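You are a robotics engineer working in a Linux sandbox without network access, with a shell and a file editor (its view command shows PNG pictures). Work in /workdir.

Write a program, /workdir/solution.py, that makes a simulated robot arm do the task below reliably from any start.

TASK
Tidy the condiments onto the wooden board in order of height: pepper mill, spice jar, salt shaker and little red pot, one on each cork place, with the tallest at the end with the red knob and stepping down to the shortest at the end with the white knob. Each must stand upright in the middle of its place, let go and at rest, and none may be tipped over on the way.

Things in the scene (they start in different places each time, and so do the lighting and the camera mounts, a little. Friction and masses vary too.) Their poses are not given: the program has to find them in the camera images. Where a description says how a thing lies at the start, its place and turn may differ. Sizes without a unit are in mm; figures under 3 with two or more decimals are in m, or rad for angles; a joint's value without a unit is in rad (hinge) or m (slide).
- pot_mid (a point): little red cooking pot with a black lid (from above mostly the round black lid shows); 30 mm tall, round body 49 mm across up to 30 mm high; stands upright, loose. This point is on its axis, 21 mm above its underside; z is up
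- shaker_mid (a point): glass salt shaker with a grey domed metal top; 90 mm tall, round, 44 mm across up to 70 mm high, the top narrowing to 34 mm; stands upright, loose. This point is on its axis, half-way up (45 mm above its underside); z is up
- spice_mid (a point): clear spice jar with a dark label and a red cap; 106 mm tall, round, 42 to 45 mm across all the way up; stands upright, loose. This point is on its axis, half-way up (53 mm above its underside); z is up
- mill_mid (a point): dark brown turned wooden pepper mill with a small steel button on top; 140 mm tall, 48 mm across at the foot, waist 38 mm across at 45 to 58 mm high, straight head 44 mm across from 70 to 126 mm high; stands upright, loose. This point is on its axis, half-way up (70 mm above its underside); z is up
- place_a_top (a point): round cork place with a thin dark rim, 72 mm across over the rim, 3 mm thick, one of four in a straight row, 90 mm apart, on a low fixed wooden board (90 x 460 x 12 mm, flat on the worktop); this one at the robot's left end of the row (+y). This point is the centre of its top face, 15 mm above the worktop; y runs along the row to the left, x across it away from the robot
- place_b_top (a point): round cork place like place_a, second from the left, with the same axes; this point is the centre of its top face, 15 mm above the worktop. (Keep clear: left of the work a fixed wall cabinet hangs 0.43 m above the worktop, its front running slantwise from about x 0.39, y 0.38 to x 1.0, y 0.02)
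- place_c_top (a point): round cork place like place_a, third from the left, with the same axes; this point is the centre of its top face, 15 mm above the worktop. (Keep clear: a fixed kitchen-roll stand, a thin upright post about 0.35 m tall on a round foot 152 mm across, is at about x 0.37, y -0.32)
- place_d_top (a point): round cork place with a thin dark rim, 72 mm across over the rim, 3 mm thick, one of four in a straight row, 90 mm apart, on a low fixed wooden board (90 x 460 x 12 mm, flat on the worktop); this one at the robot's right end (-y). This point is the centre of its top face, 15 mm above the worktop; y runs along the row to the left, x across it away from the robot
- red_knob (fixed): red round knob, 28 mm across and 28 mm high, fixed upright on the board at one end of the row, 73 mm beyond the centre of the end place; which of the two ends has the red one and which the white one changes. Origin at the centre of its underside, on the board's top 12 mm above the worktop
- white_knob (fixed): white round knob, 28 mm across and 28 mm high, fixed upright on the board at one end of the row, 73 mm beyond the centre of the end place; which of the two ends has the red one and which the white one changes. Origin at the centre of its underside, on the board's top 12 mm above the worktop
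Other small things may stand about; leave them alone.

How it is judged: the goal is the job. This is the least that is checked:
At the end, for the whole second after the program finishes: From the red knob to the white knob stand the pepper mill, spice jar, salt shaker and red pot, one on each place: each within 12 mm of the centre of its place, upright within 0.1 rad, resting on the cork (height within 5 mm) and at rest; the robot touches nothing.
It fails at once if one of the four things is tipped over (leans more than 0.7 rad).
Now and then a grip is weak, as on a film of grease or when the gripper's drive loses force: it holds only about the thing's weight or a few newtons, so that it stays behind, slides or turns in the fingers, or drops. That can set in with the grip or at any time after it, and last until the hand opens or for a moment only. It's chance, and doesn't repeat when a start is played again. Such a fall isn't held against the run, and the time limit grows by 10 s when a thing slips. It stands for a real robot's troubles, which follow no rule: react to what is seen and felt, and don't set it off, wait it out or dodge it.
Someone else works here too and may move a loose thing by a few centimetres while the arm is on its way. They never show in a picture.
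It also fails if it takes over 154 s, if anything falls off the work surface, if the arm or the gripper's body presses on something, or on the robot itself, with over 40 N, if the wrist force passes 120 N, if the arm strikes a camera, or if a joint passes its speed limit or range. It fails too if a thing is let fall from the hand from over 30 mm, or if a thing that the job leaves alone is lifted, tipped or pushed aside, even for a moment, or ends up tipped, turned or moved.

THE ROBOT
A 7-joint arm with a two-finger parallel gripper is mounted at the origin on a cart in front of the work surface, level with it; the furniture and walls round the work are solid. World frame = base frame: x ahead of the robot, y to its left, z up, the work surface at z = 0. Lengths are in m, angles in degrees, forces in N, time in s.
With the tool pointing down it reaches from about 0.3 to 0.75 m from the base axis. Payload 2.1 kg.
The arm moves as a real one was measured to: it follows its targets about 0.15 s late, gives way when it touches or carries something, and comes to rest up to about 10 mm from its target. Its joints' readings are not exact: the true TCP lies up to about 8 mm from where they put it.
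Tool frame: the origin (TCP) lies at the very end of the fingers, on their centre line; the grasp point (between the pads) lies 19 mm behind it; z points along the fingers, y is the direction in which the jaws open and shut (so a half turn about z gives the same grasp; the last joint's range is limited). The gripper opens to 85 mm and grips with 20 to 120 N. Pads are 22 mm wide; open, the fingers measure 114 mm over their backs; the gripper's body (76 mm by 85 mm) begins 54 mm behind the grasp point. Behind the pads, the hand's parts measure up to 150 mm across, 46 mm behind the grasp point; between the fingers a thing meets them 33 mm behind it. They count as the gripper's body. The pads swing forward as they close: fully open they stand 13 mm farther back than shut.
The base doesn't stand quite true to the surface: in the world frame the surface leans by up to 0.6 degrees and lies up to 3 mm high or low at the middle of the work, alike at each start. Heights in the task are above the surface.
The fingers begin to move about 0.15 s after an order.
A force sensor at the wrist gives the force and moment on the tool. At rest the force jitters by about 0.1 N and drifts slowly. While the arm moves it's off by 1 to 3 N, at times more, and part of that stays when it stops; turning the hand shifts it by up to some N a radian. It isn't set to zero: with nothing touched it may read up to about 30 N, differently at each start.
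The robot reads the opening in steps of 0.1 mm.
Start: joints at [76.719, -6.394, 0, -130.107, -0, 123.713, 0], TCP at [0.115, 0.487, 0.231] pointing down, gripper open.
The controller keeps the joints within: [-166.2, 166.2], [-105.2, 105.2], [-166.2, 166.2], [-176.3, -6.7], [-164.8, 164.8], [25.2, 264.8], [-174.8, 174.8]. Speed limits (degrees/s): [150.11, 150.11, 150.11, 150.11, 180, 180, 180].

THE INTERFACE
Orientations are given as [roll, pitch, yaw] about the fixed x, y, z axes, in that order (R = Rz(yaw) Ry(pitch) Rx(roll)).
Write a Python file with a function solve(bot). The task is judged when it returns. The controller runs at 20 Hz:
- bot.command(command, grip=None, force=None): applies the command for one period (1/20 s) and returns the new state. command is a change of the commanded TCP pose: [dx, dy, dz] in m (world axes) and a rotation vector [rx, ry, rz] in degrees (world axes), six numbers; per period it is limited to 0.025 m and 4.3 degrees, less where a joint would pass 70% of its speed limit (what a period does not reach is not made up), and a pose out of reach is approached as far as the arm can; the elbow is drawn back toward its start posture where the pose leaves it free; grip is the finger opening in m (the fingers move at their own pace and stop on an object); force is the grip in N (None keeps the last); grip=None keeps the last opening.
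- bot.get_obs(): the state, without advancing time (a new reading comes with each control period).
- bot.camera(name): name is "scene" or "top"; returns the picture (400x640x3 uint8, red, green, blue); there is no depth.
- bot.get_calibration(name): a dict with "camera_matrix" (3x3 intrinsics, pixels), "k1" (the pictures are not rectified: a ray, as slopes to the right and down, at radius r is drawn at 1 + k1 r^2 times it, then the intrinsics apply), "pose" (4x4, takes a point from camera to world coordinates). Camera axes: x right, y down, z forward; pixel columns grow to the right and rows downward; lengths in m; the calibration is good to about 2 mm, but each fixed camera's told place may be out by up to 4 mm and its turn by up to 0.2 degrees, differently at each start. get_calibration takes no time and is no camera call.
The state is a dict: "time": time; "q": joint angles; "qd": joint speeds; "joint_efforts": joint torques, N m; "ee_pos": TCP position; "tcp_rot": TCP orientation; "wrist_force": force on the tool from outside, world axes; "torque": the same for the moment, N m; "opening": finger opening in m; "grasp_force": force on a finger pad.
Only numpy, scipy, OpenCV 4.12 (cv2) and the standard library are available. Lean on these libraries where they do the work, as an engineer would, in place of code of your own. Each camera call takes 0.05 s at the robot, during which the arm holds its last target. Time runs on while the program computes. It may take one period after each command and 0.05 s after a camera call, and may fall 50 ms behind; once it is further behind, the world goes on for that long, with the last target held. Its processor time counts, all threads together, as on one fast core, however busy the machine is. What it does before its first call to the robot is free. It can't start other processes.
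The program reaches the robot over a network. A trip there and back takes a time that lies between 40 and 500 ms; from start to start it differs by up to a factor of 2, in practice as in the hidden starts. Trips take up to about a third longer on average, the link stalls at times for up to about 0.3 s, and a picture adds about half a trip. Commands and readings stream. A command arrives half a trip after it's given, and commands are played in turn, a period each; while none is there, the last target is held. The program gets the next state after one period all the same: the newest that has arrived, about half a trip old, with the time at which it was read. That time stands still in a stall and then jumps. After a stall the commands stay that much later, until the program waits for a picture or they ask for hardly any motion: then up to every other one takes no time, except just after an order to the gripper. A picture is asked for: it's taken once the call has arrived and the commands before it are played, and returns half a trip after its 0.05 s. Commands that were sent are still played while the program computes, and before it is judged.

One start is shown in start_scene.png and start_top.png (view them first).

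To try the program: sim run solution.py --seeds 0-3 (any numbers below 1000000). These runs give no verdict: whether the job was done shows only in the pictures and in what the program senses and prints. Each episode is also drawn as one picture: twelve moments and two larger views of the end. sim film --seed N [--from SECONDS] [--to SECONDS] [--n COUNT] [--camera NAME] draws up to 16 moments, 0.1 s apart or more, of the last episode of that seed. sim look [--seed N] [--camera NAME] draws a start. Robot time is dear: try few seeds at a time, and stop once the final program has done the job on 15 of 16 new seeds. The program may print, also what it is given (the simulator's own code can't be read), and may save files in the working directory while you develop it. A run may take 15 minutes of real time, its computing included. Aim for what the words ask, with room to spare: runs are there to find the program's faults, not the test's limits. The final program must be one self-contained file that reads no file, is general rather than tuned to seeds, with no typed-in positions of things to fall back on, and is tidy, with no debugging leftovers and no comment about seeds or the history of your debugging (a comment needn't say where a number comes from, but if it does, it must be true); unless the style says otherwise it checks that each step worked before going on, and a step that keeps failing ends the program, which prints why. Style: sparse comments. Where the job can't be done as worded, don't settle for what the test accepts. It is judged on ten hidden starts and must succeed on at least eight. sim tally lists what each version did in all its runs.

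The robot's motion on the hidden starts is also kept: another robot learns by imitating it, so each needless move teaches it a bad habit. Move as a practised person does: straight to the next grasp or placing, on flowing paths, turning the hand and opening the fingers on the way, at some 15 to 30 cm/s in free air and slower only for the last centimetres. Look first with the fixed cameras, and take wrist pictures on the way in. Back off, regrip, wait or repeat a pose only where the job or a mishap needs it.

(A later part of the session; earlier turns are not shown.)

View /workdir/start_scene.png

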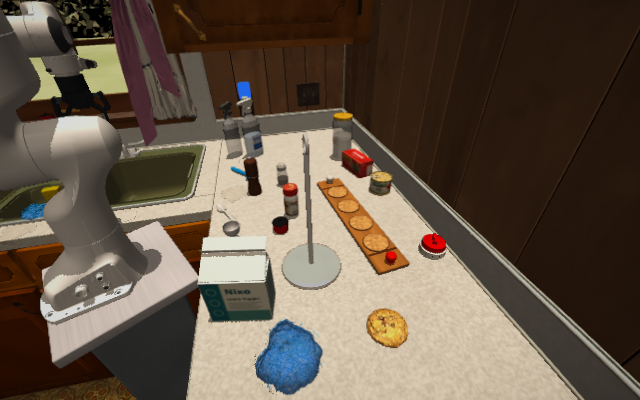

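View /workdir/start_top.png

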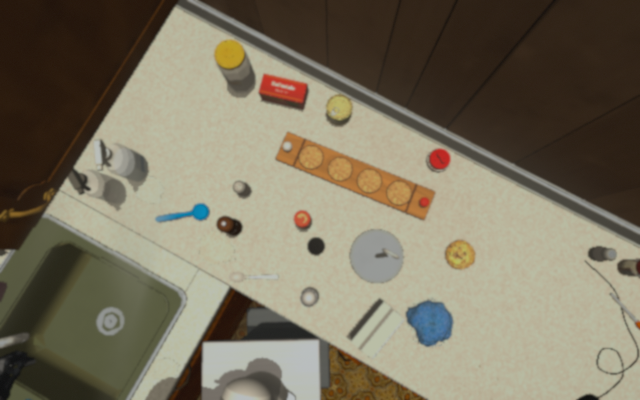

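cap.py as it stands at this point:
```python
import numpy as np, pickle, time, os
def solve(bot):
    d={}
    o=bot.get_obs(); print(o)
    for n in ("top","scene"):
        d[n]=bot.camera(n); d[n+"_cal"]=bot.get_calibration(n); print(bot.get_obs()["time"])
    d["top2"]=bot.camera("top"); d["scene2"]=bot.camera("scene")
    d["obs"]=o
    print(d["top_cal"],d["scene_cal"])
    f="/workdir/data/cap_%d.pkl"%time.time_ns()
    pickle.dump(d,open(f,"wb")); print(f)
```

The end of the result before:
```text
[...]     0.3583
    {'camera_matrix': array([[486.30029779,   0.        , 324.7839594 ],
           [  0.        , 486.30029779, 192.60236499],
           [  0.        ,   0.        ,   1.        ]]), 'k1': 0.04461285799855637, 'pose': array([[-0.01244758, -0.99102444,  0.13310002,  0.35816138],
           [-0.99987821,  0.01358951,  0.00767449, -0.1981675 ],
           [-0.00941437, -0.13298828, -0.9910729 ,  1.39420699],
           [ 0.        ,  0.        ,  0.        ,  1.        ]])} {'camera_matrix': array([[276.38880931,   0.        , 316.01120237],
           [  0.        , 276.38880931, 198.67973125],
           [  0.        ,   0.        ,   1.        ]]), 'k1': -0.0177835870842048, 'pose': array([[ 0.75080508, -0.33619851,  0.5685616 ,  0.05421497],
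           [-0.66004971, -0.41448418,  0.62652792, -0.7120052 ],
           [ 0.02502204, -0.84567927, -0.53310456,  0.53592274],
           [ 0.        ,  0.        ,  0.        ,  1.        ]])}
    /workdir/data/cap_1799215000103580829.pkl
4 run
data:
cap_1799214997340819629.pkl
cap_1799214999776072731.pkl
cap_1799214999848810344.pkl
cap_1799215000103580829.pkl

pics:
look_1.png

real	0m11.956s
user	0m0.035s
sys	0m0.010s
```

```bash
cd /workdir; sim run cap.py --seeds 4-19 | grep -E "^seed|pkl"; cat > mont.py <<'E'
import pickle,glob,cv2,numpy as np
fs=sorted(glob.glob('data/cap_*.pkl'))
T=[];S=[]
for i,f in enumerate(fs):
    d=pickle.load(open(f,'rb'))
    t=cv2.resize(d['top'][90:310,170:470,::-1],None,fx=2,fy=2,interpolation=cv2.INTER_CUBIC)
    s=cv2.resize(d['scene'][120:300,190:435,::-1],(600,440),interpolation=cv2.INTER_CUBIC)
    cv2.putText(t,str(i),(5,25),0,1,(255,0,0),2);cv2.putText(s,str(i),(5,25),0,1,(255,0,0),2)
    T.append(t);S.append(s)
for n,L in(('T',T),('S',S)):
  for k in range(0,len(L)-8,9):
    cv2.imwrite(f'pics/m{n}{k//9}.png',np.vstack([np.hstack(L[k+3*r:k+3*r+3]) for r in range(3)]))
d=pickle.load(open(fs[0],'rb'))
print(np.std(d['top'].astype(float)-d['top2']),np.std(d['scene'].astype(float)-d['scene2']))
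E
python3 mont.py
```

View /workdir/pics/mT0.png

View /workdir/pics/mS0.png

```text
seed 4: ran (2.02 s)
    /workdir/data/cap_1799215026020452624.pkl
seed 5: ran (2.17 s)
    /workdir/data/cap_1799215026570157567.pkl
seed 6: ran (1.94 s)
    /workdir/data/cap_1799215026425338024.pkl
seed 7: ran (2.26 s)
    /workdir/data/cap_1799215027091112649.pkl
seed 8: ran (2.02 s)
    /workdir/data/cap_1799215037078530003.pkl
seed 9: ran (1.99 s)
    /workdir/data/cap_1799215040290788908.pkl
seed 10: ran (2.03 s)
    /workdir/data/cap_1799215038392823912.pkl
seed 11: ran (2.13 s)
    /workdir/data/cap_1799215041580417964.pkl
seed 12: ran (2.28 s)
    /workdir/data/cap_1799215047713972117.pkl
seed 13: ran (2.23 s)
    /workdir/data/cap_1799215049743417164.pkl
seed 14: ran (2.27 s)
    /workdir/data/cap_1799215050520021938.pkl
seed 15: ran (1.94 s)
    /workdir/data/cap_1799215059859033761.pkl
seed 16: ran (2.0 s)
    /workdir/data/cap_1799215060214817603.pkl
seed 17: ran (2.09 s)
    /workdir/data/cap_1799215060114618798.pkl
seed 18: ran (2.02 s)
    /workdir/data/cap_1799215061628829362.pkl
seed 19: ran (2.09 s)
    /workdir/data/cap_1799215070482891593.pkl
0.6613255434090191 0.7074697767568211
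```

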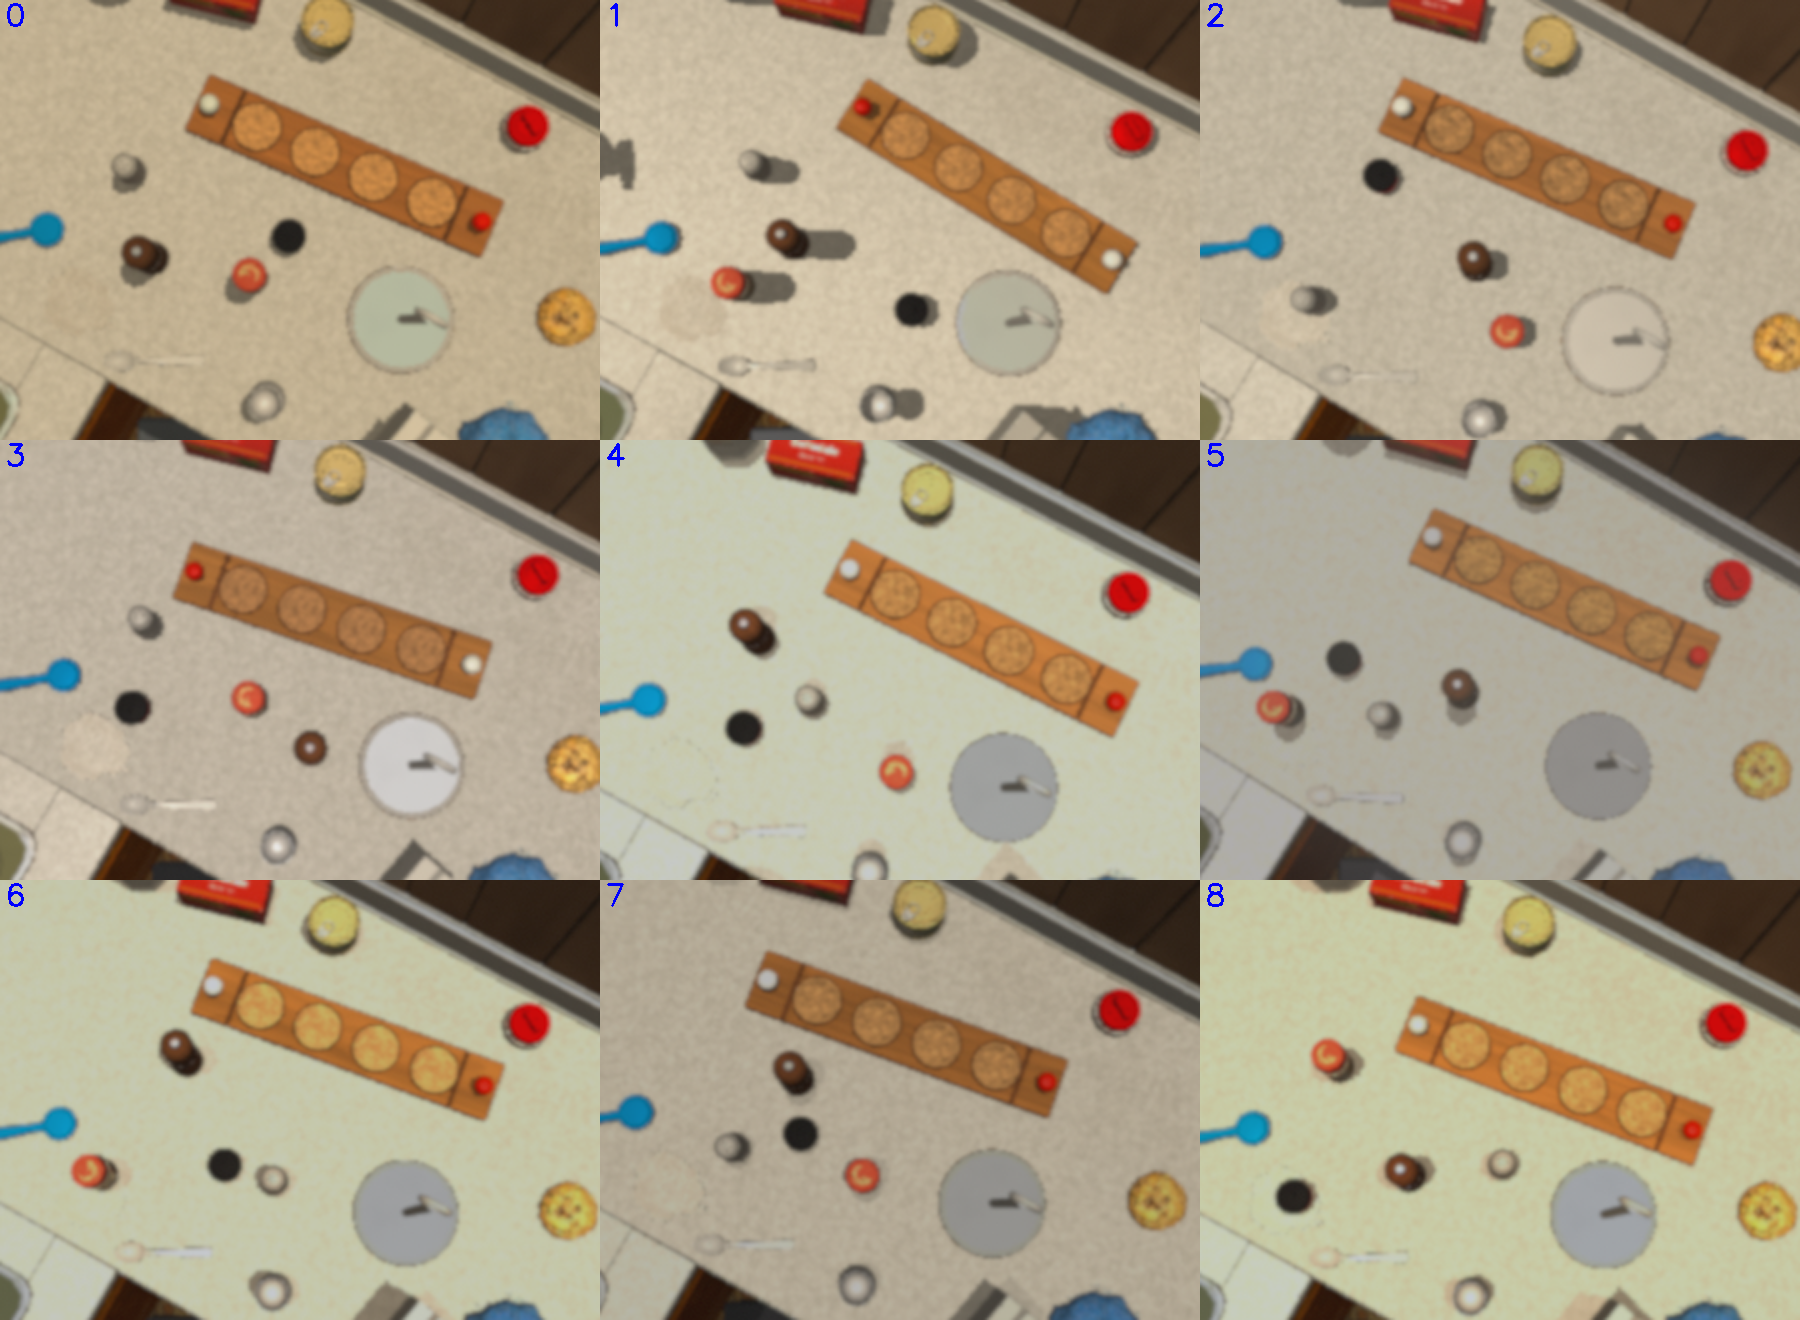

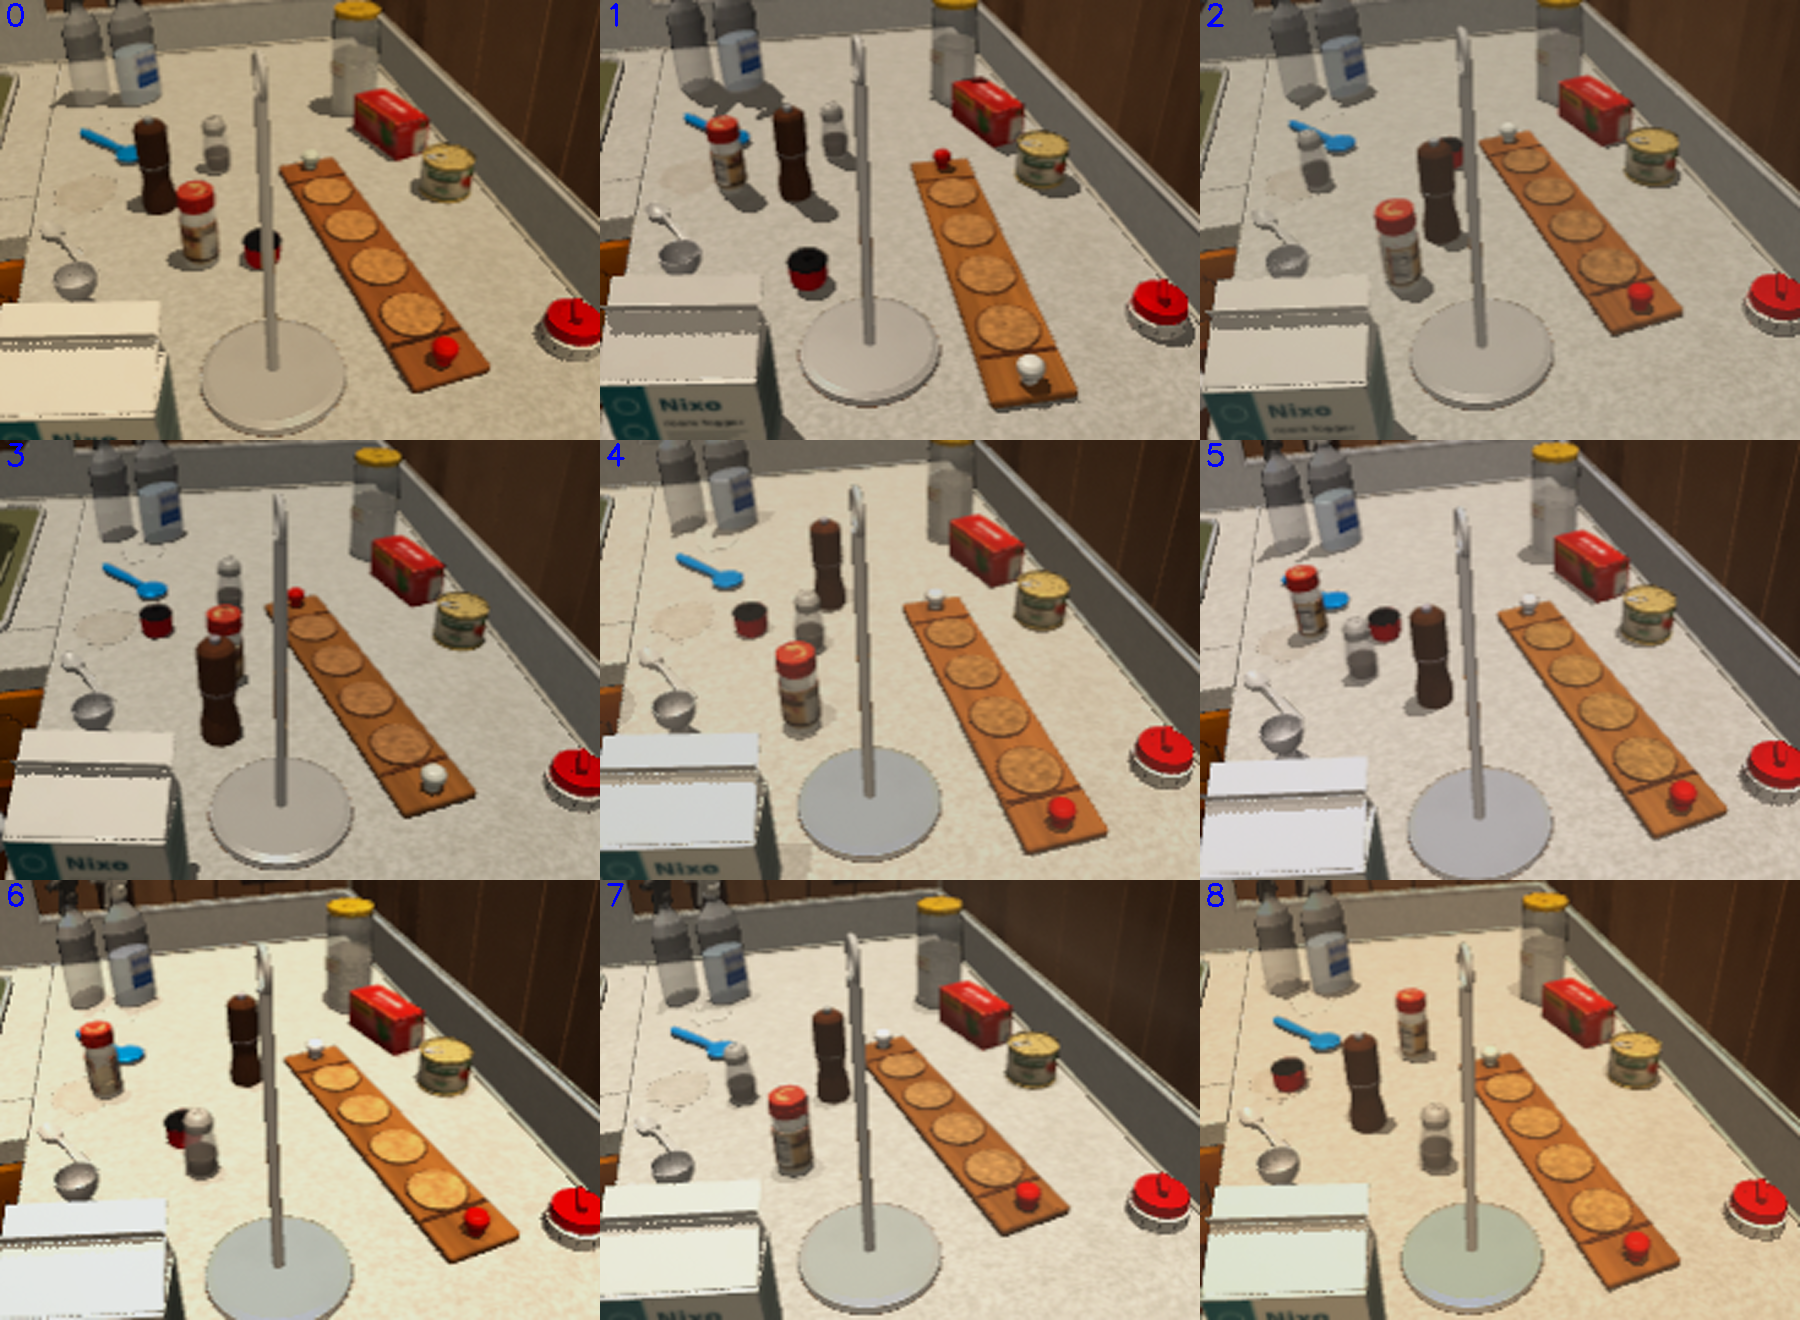

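```bash
cd /workdir; cat > common.py <<'E'
import pickle,glob,cv2,numpy as np
def load(): return [pickle.load(open(f,'rb')) for f in sorted(glob.glob('/workdir/data/cap_*.pkl'))]
def proj(cal,P):
    T=cal['pose'];K=cal['camera_matrix']
    c=(np.asarray(P,float)-T[:3,3])@T[:3,:3]
    s=c[...,:2]/c[...,2:]
    s=s*(1+cal['k1']*(s**2).sum(-1,keepdims=True))
    return s*K[0,0]+K[:2,2]
E
cat > rect.py <<'E'
from common import *
D=load()
xs=np.arange(0.9,0.1,-0.001);ys=np.arange(0.6,-0.6,-0.001)
X,Y=np.meshgrid(xs,ys,indexing='ij')
out=[]
for d in D:
    uv=proj(d['top_cal'],np.dstack([X,Y,0*X])).astype(np.float32)
    out.append(cv2.remap(d['top'],uv[...,0],uv[...,1],cv2.INTER_CUBIC)[...,::-1])
m=np.mean(out,0).astype(np.uint8).copy()
mn=np.min([o/np.median(o[400:600,300:700],axis=(0,1))*200 for o in out],0).clip(0,255).astype(np.uint8).copy()
for im in (m,mn):
  for x in np.arange(.2,.9,.1):
    r=int((0.9-x)*1000);cv2.line(im,(0,r),(1200,r),(255,0,0),1);cv2.putText(im,'%.1f'%x,(0,r),0,.5,(0,255,255))
  for y in np.arange(-.5,.6,.1):
    c=int((0.6-y)*1000);cv2.line(im,(c,0),(c,800),(255,0,0),1);cv2.putText(im,'%.1f'%y,(c,12),0,.5,(0,255,255))
cv2.imwrite('pics/mean.png',np.vstack([m,mn]))
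E
python3 rect.py
```

View /workdir/pics/mean.png

View /workdir/pics/mT1.png

View /workdir/pics/mS1.png

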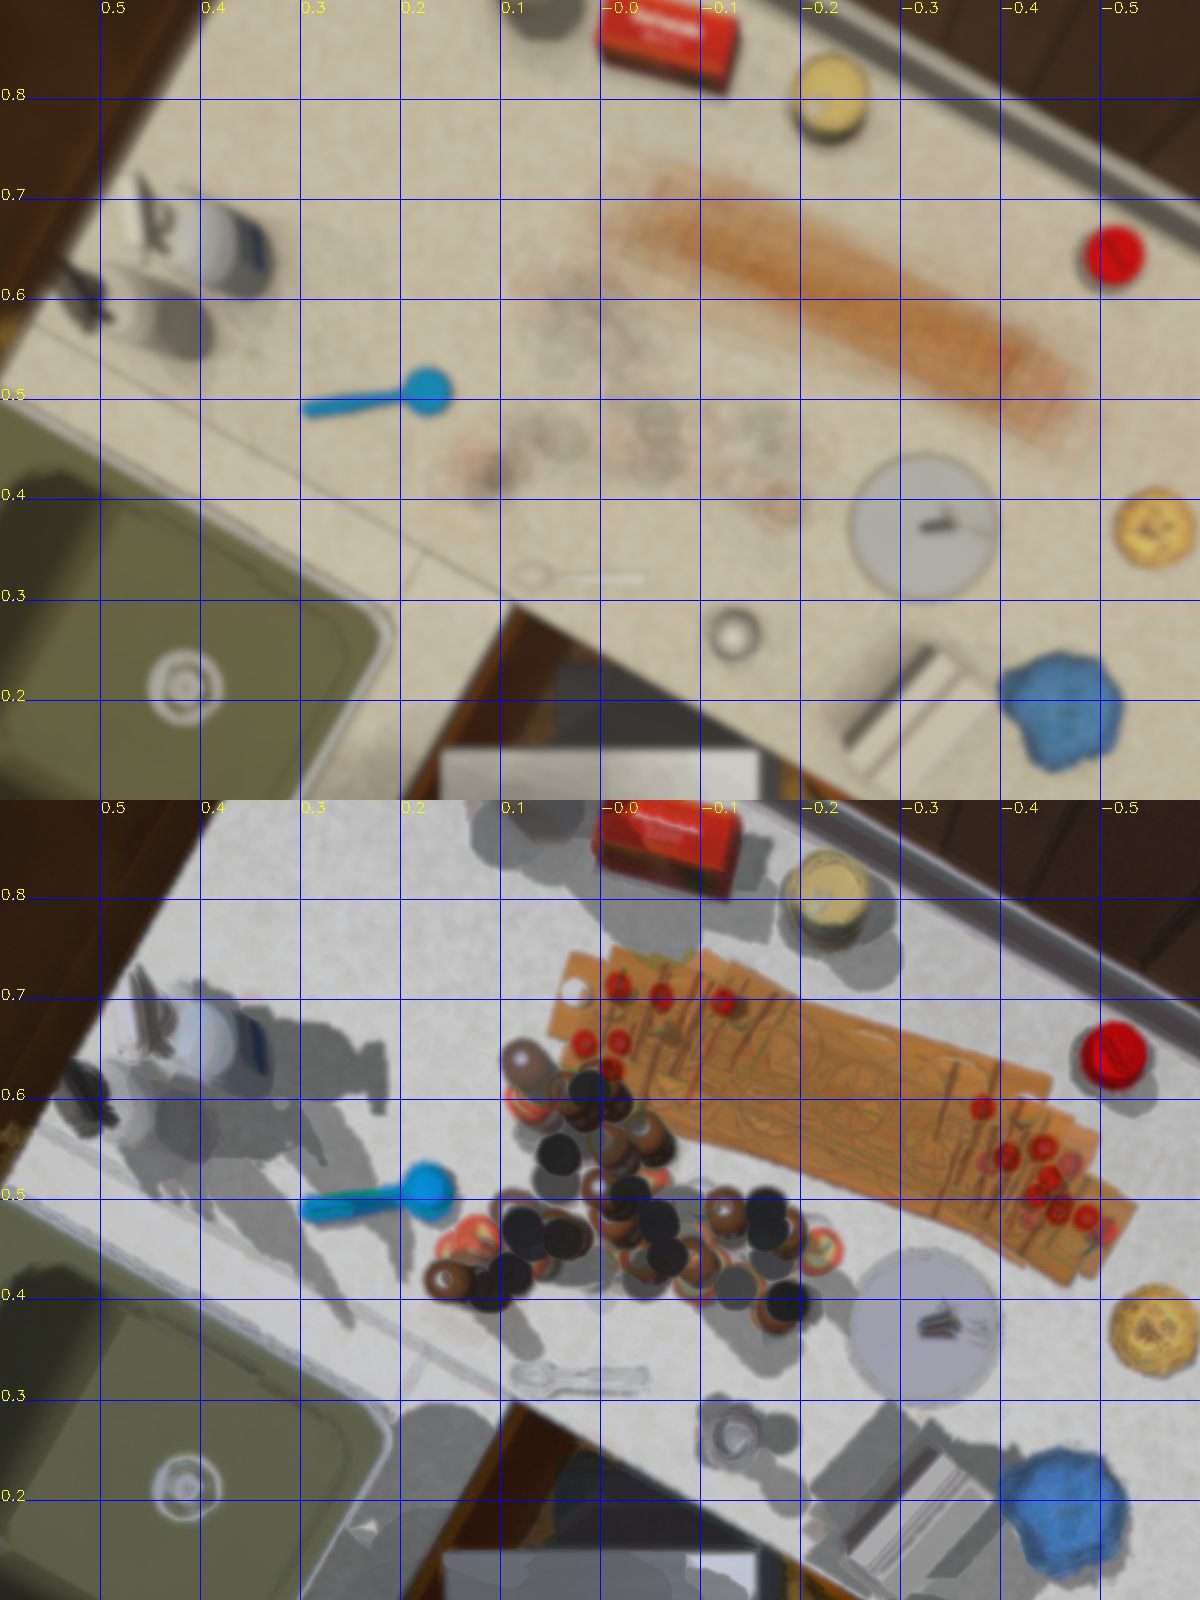

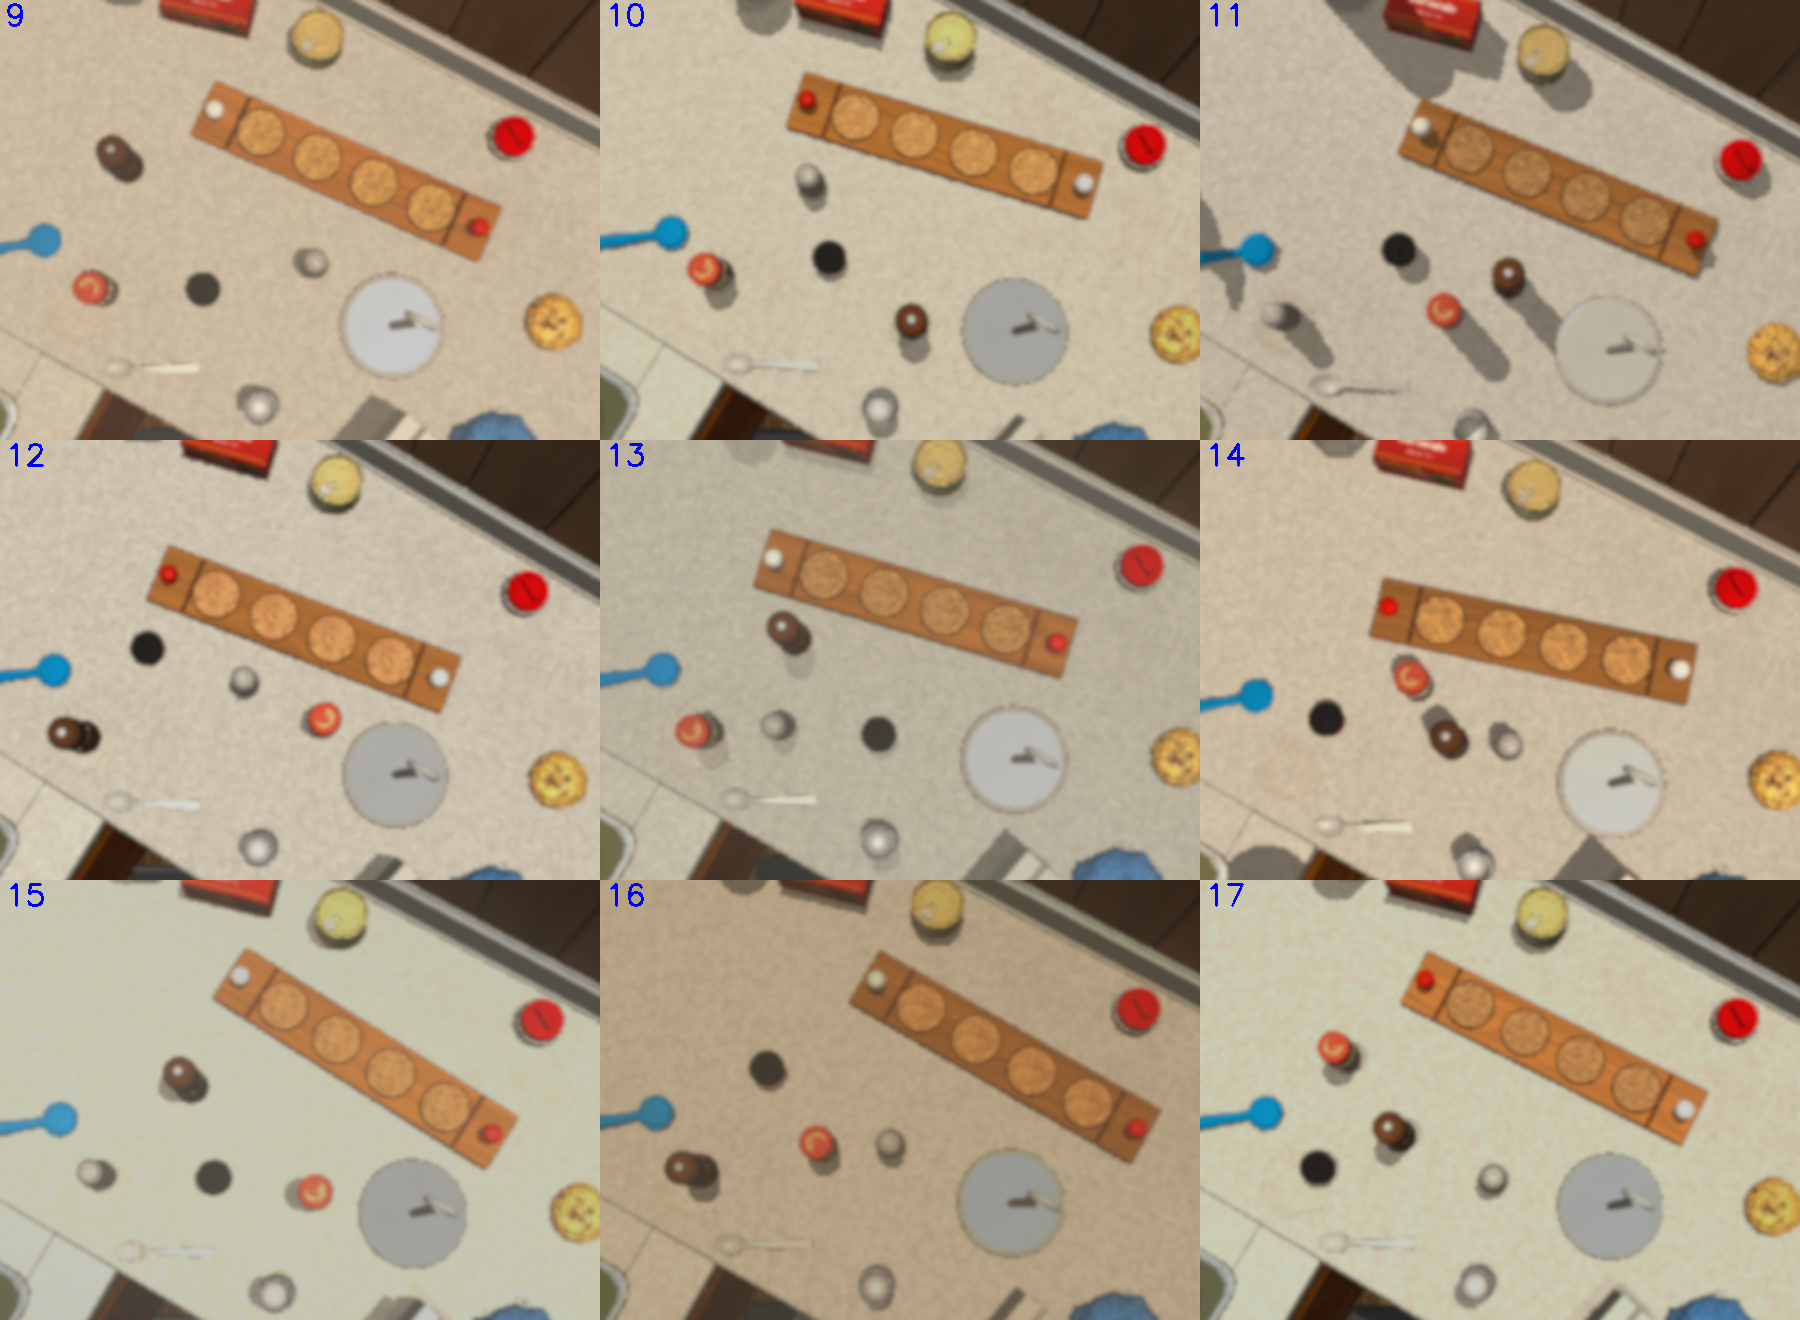

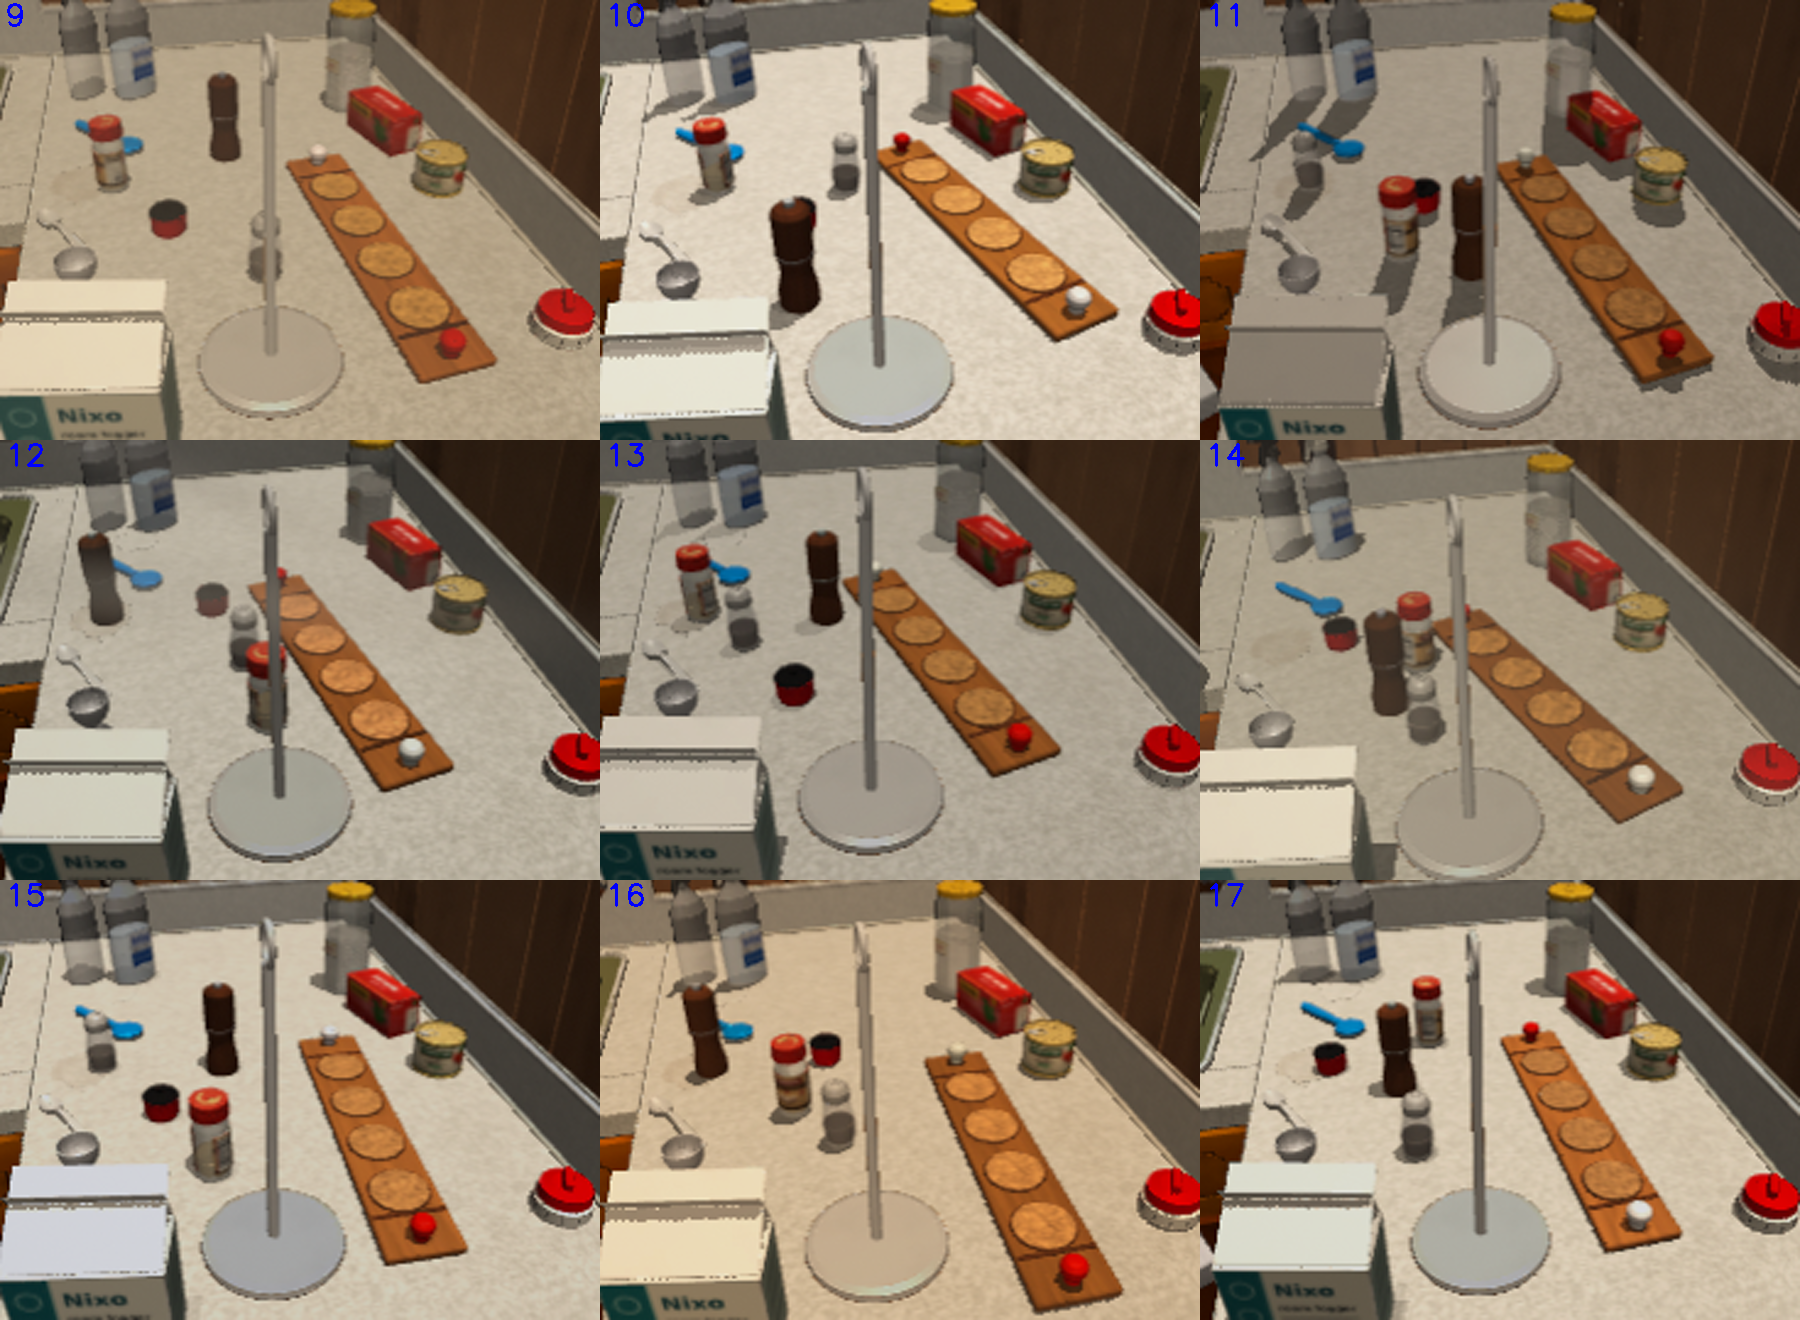

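```bash
cd /workdir; cat > z.py <<'E'
from common import *
D=load()
rows=[]
for i in (1,13,16):
    d=D[i]
    t=cv2.resize(d['top'][150:280,190:350,::-1],None,fx=5,fy=5,interpolation=cv2.INTER_NEAREST)
    s=cv2.resize(d['scene'][145:245,205:345,::-1],(910,650),interpolation=cv2.INTER_NEAREST)
    rows.append(np.hstack([t,s]))
cv2.imwrite('pics/z.png',np.vstack(rows))
E
python3 z.py
cat >> common.py <<'E'
DH=[(0,.333,0),(0,0,-90),(0,.316,90),(.0825,0,90),(-.0825,.384,-90),(0,0,90),(.088,0,90)]
def fk(q):
    T=np.eye(4);out=[]
    for (a,d,al),t in zip(DH,np.radians(q)):
        ca,sa=np.cos(np.radians(al)),np.sin(np.radians(al));c,s=np.cos(t),np.sin(t)
        T=T@np.array([[c,-s,0,a],[s*ca,c*ca,-sa,-d*sa],[s*sa,c*sa,ca,d*ca],[0,0,0,1]]);out.append(T)
    return out
E
python3 -c "
from common import *
d=load()[0];T=fk(d['obs']['q'])[-1];print(T,np.linalg.inv(T)@np.r_[d['obs']['ee_pos'],1])"
```

View /workdir/pics/z.png

```text
[[ 2.29711414e-01  9.73258783e-01 -9.05229831e-05  1.14795337e-01]
 [ 9.73258718e-01 -2.29711432e-01 -3.53862910e-04  4.86355022e-01]
 [-3.65194349e-04 -6.81593299e-06 -9.99999933e-01  5.11621603e-01]
 [ 0.00000000e+00  0.00000000e+00  0.00000000e+00  1.00000000e+00]] [ 1.35308431e-16 -6.66133815e-16  2.80400000e-01  1.00000000e+00]
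```

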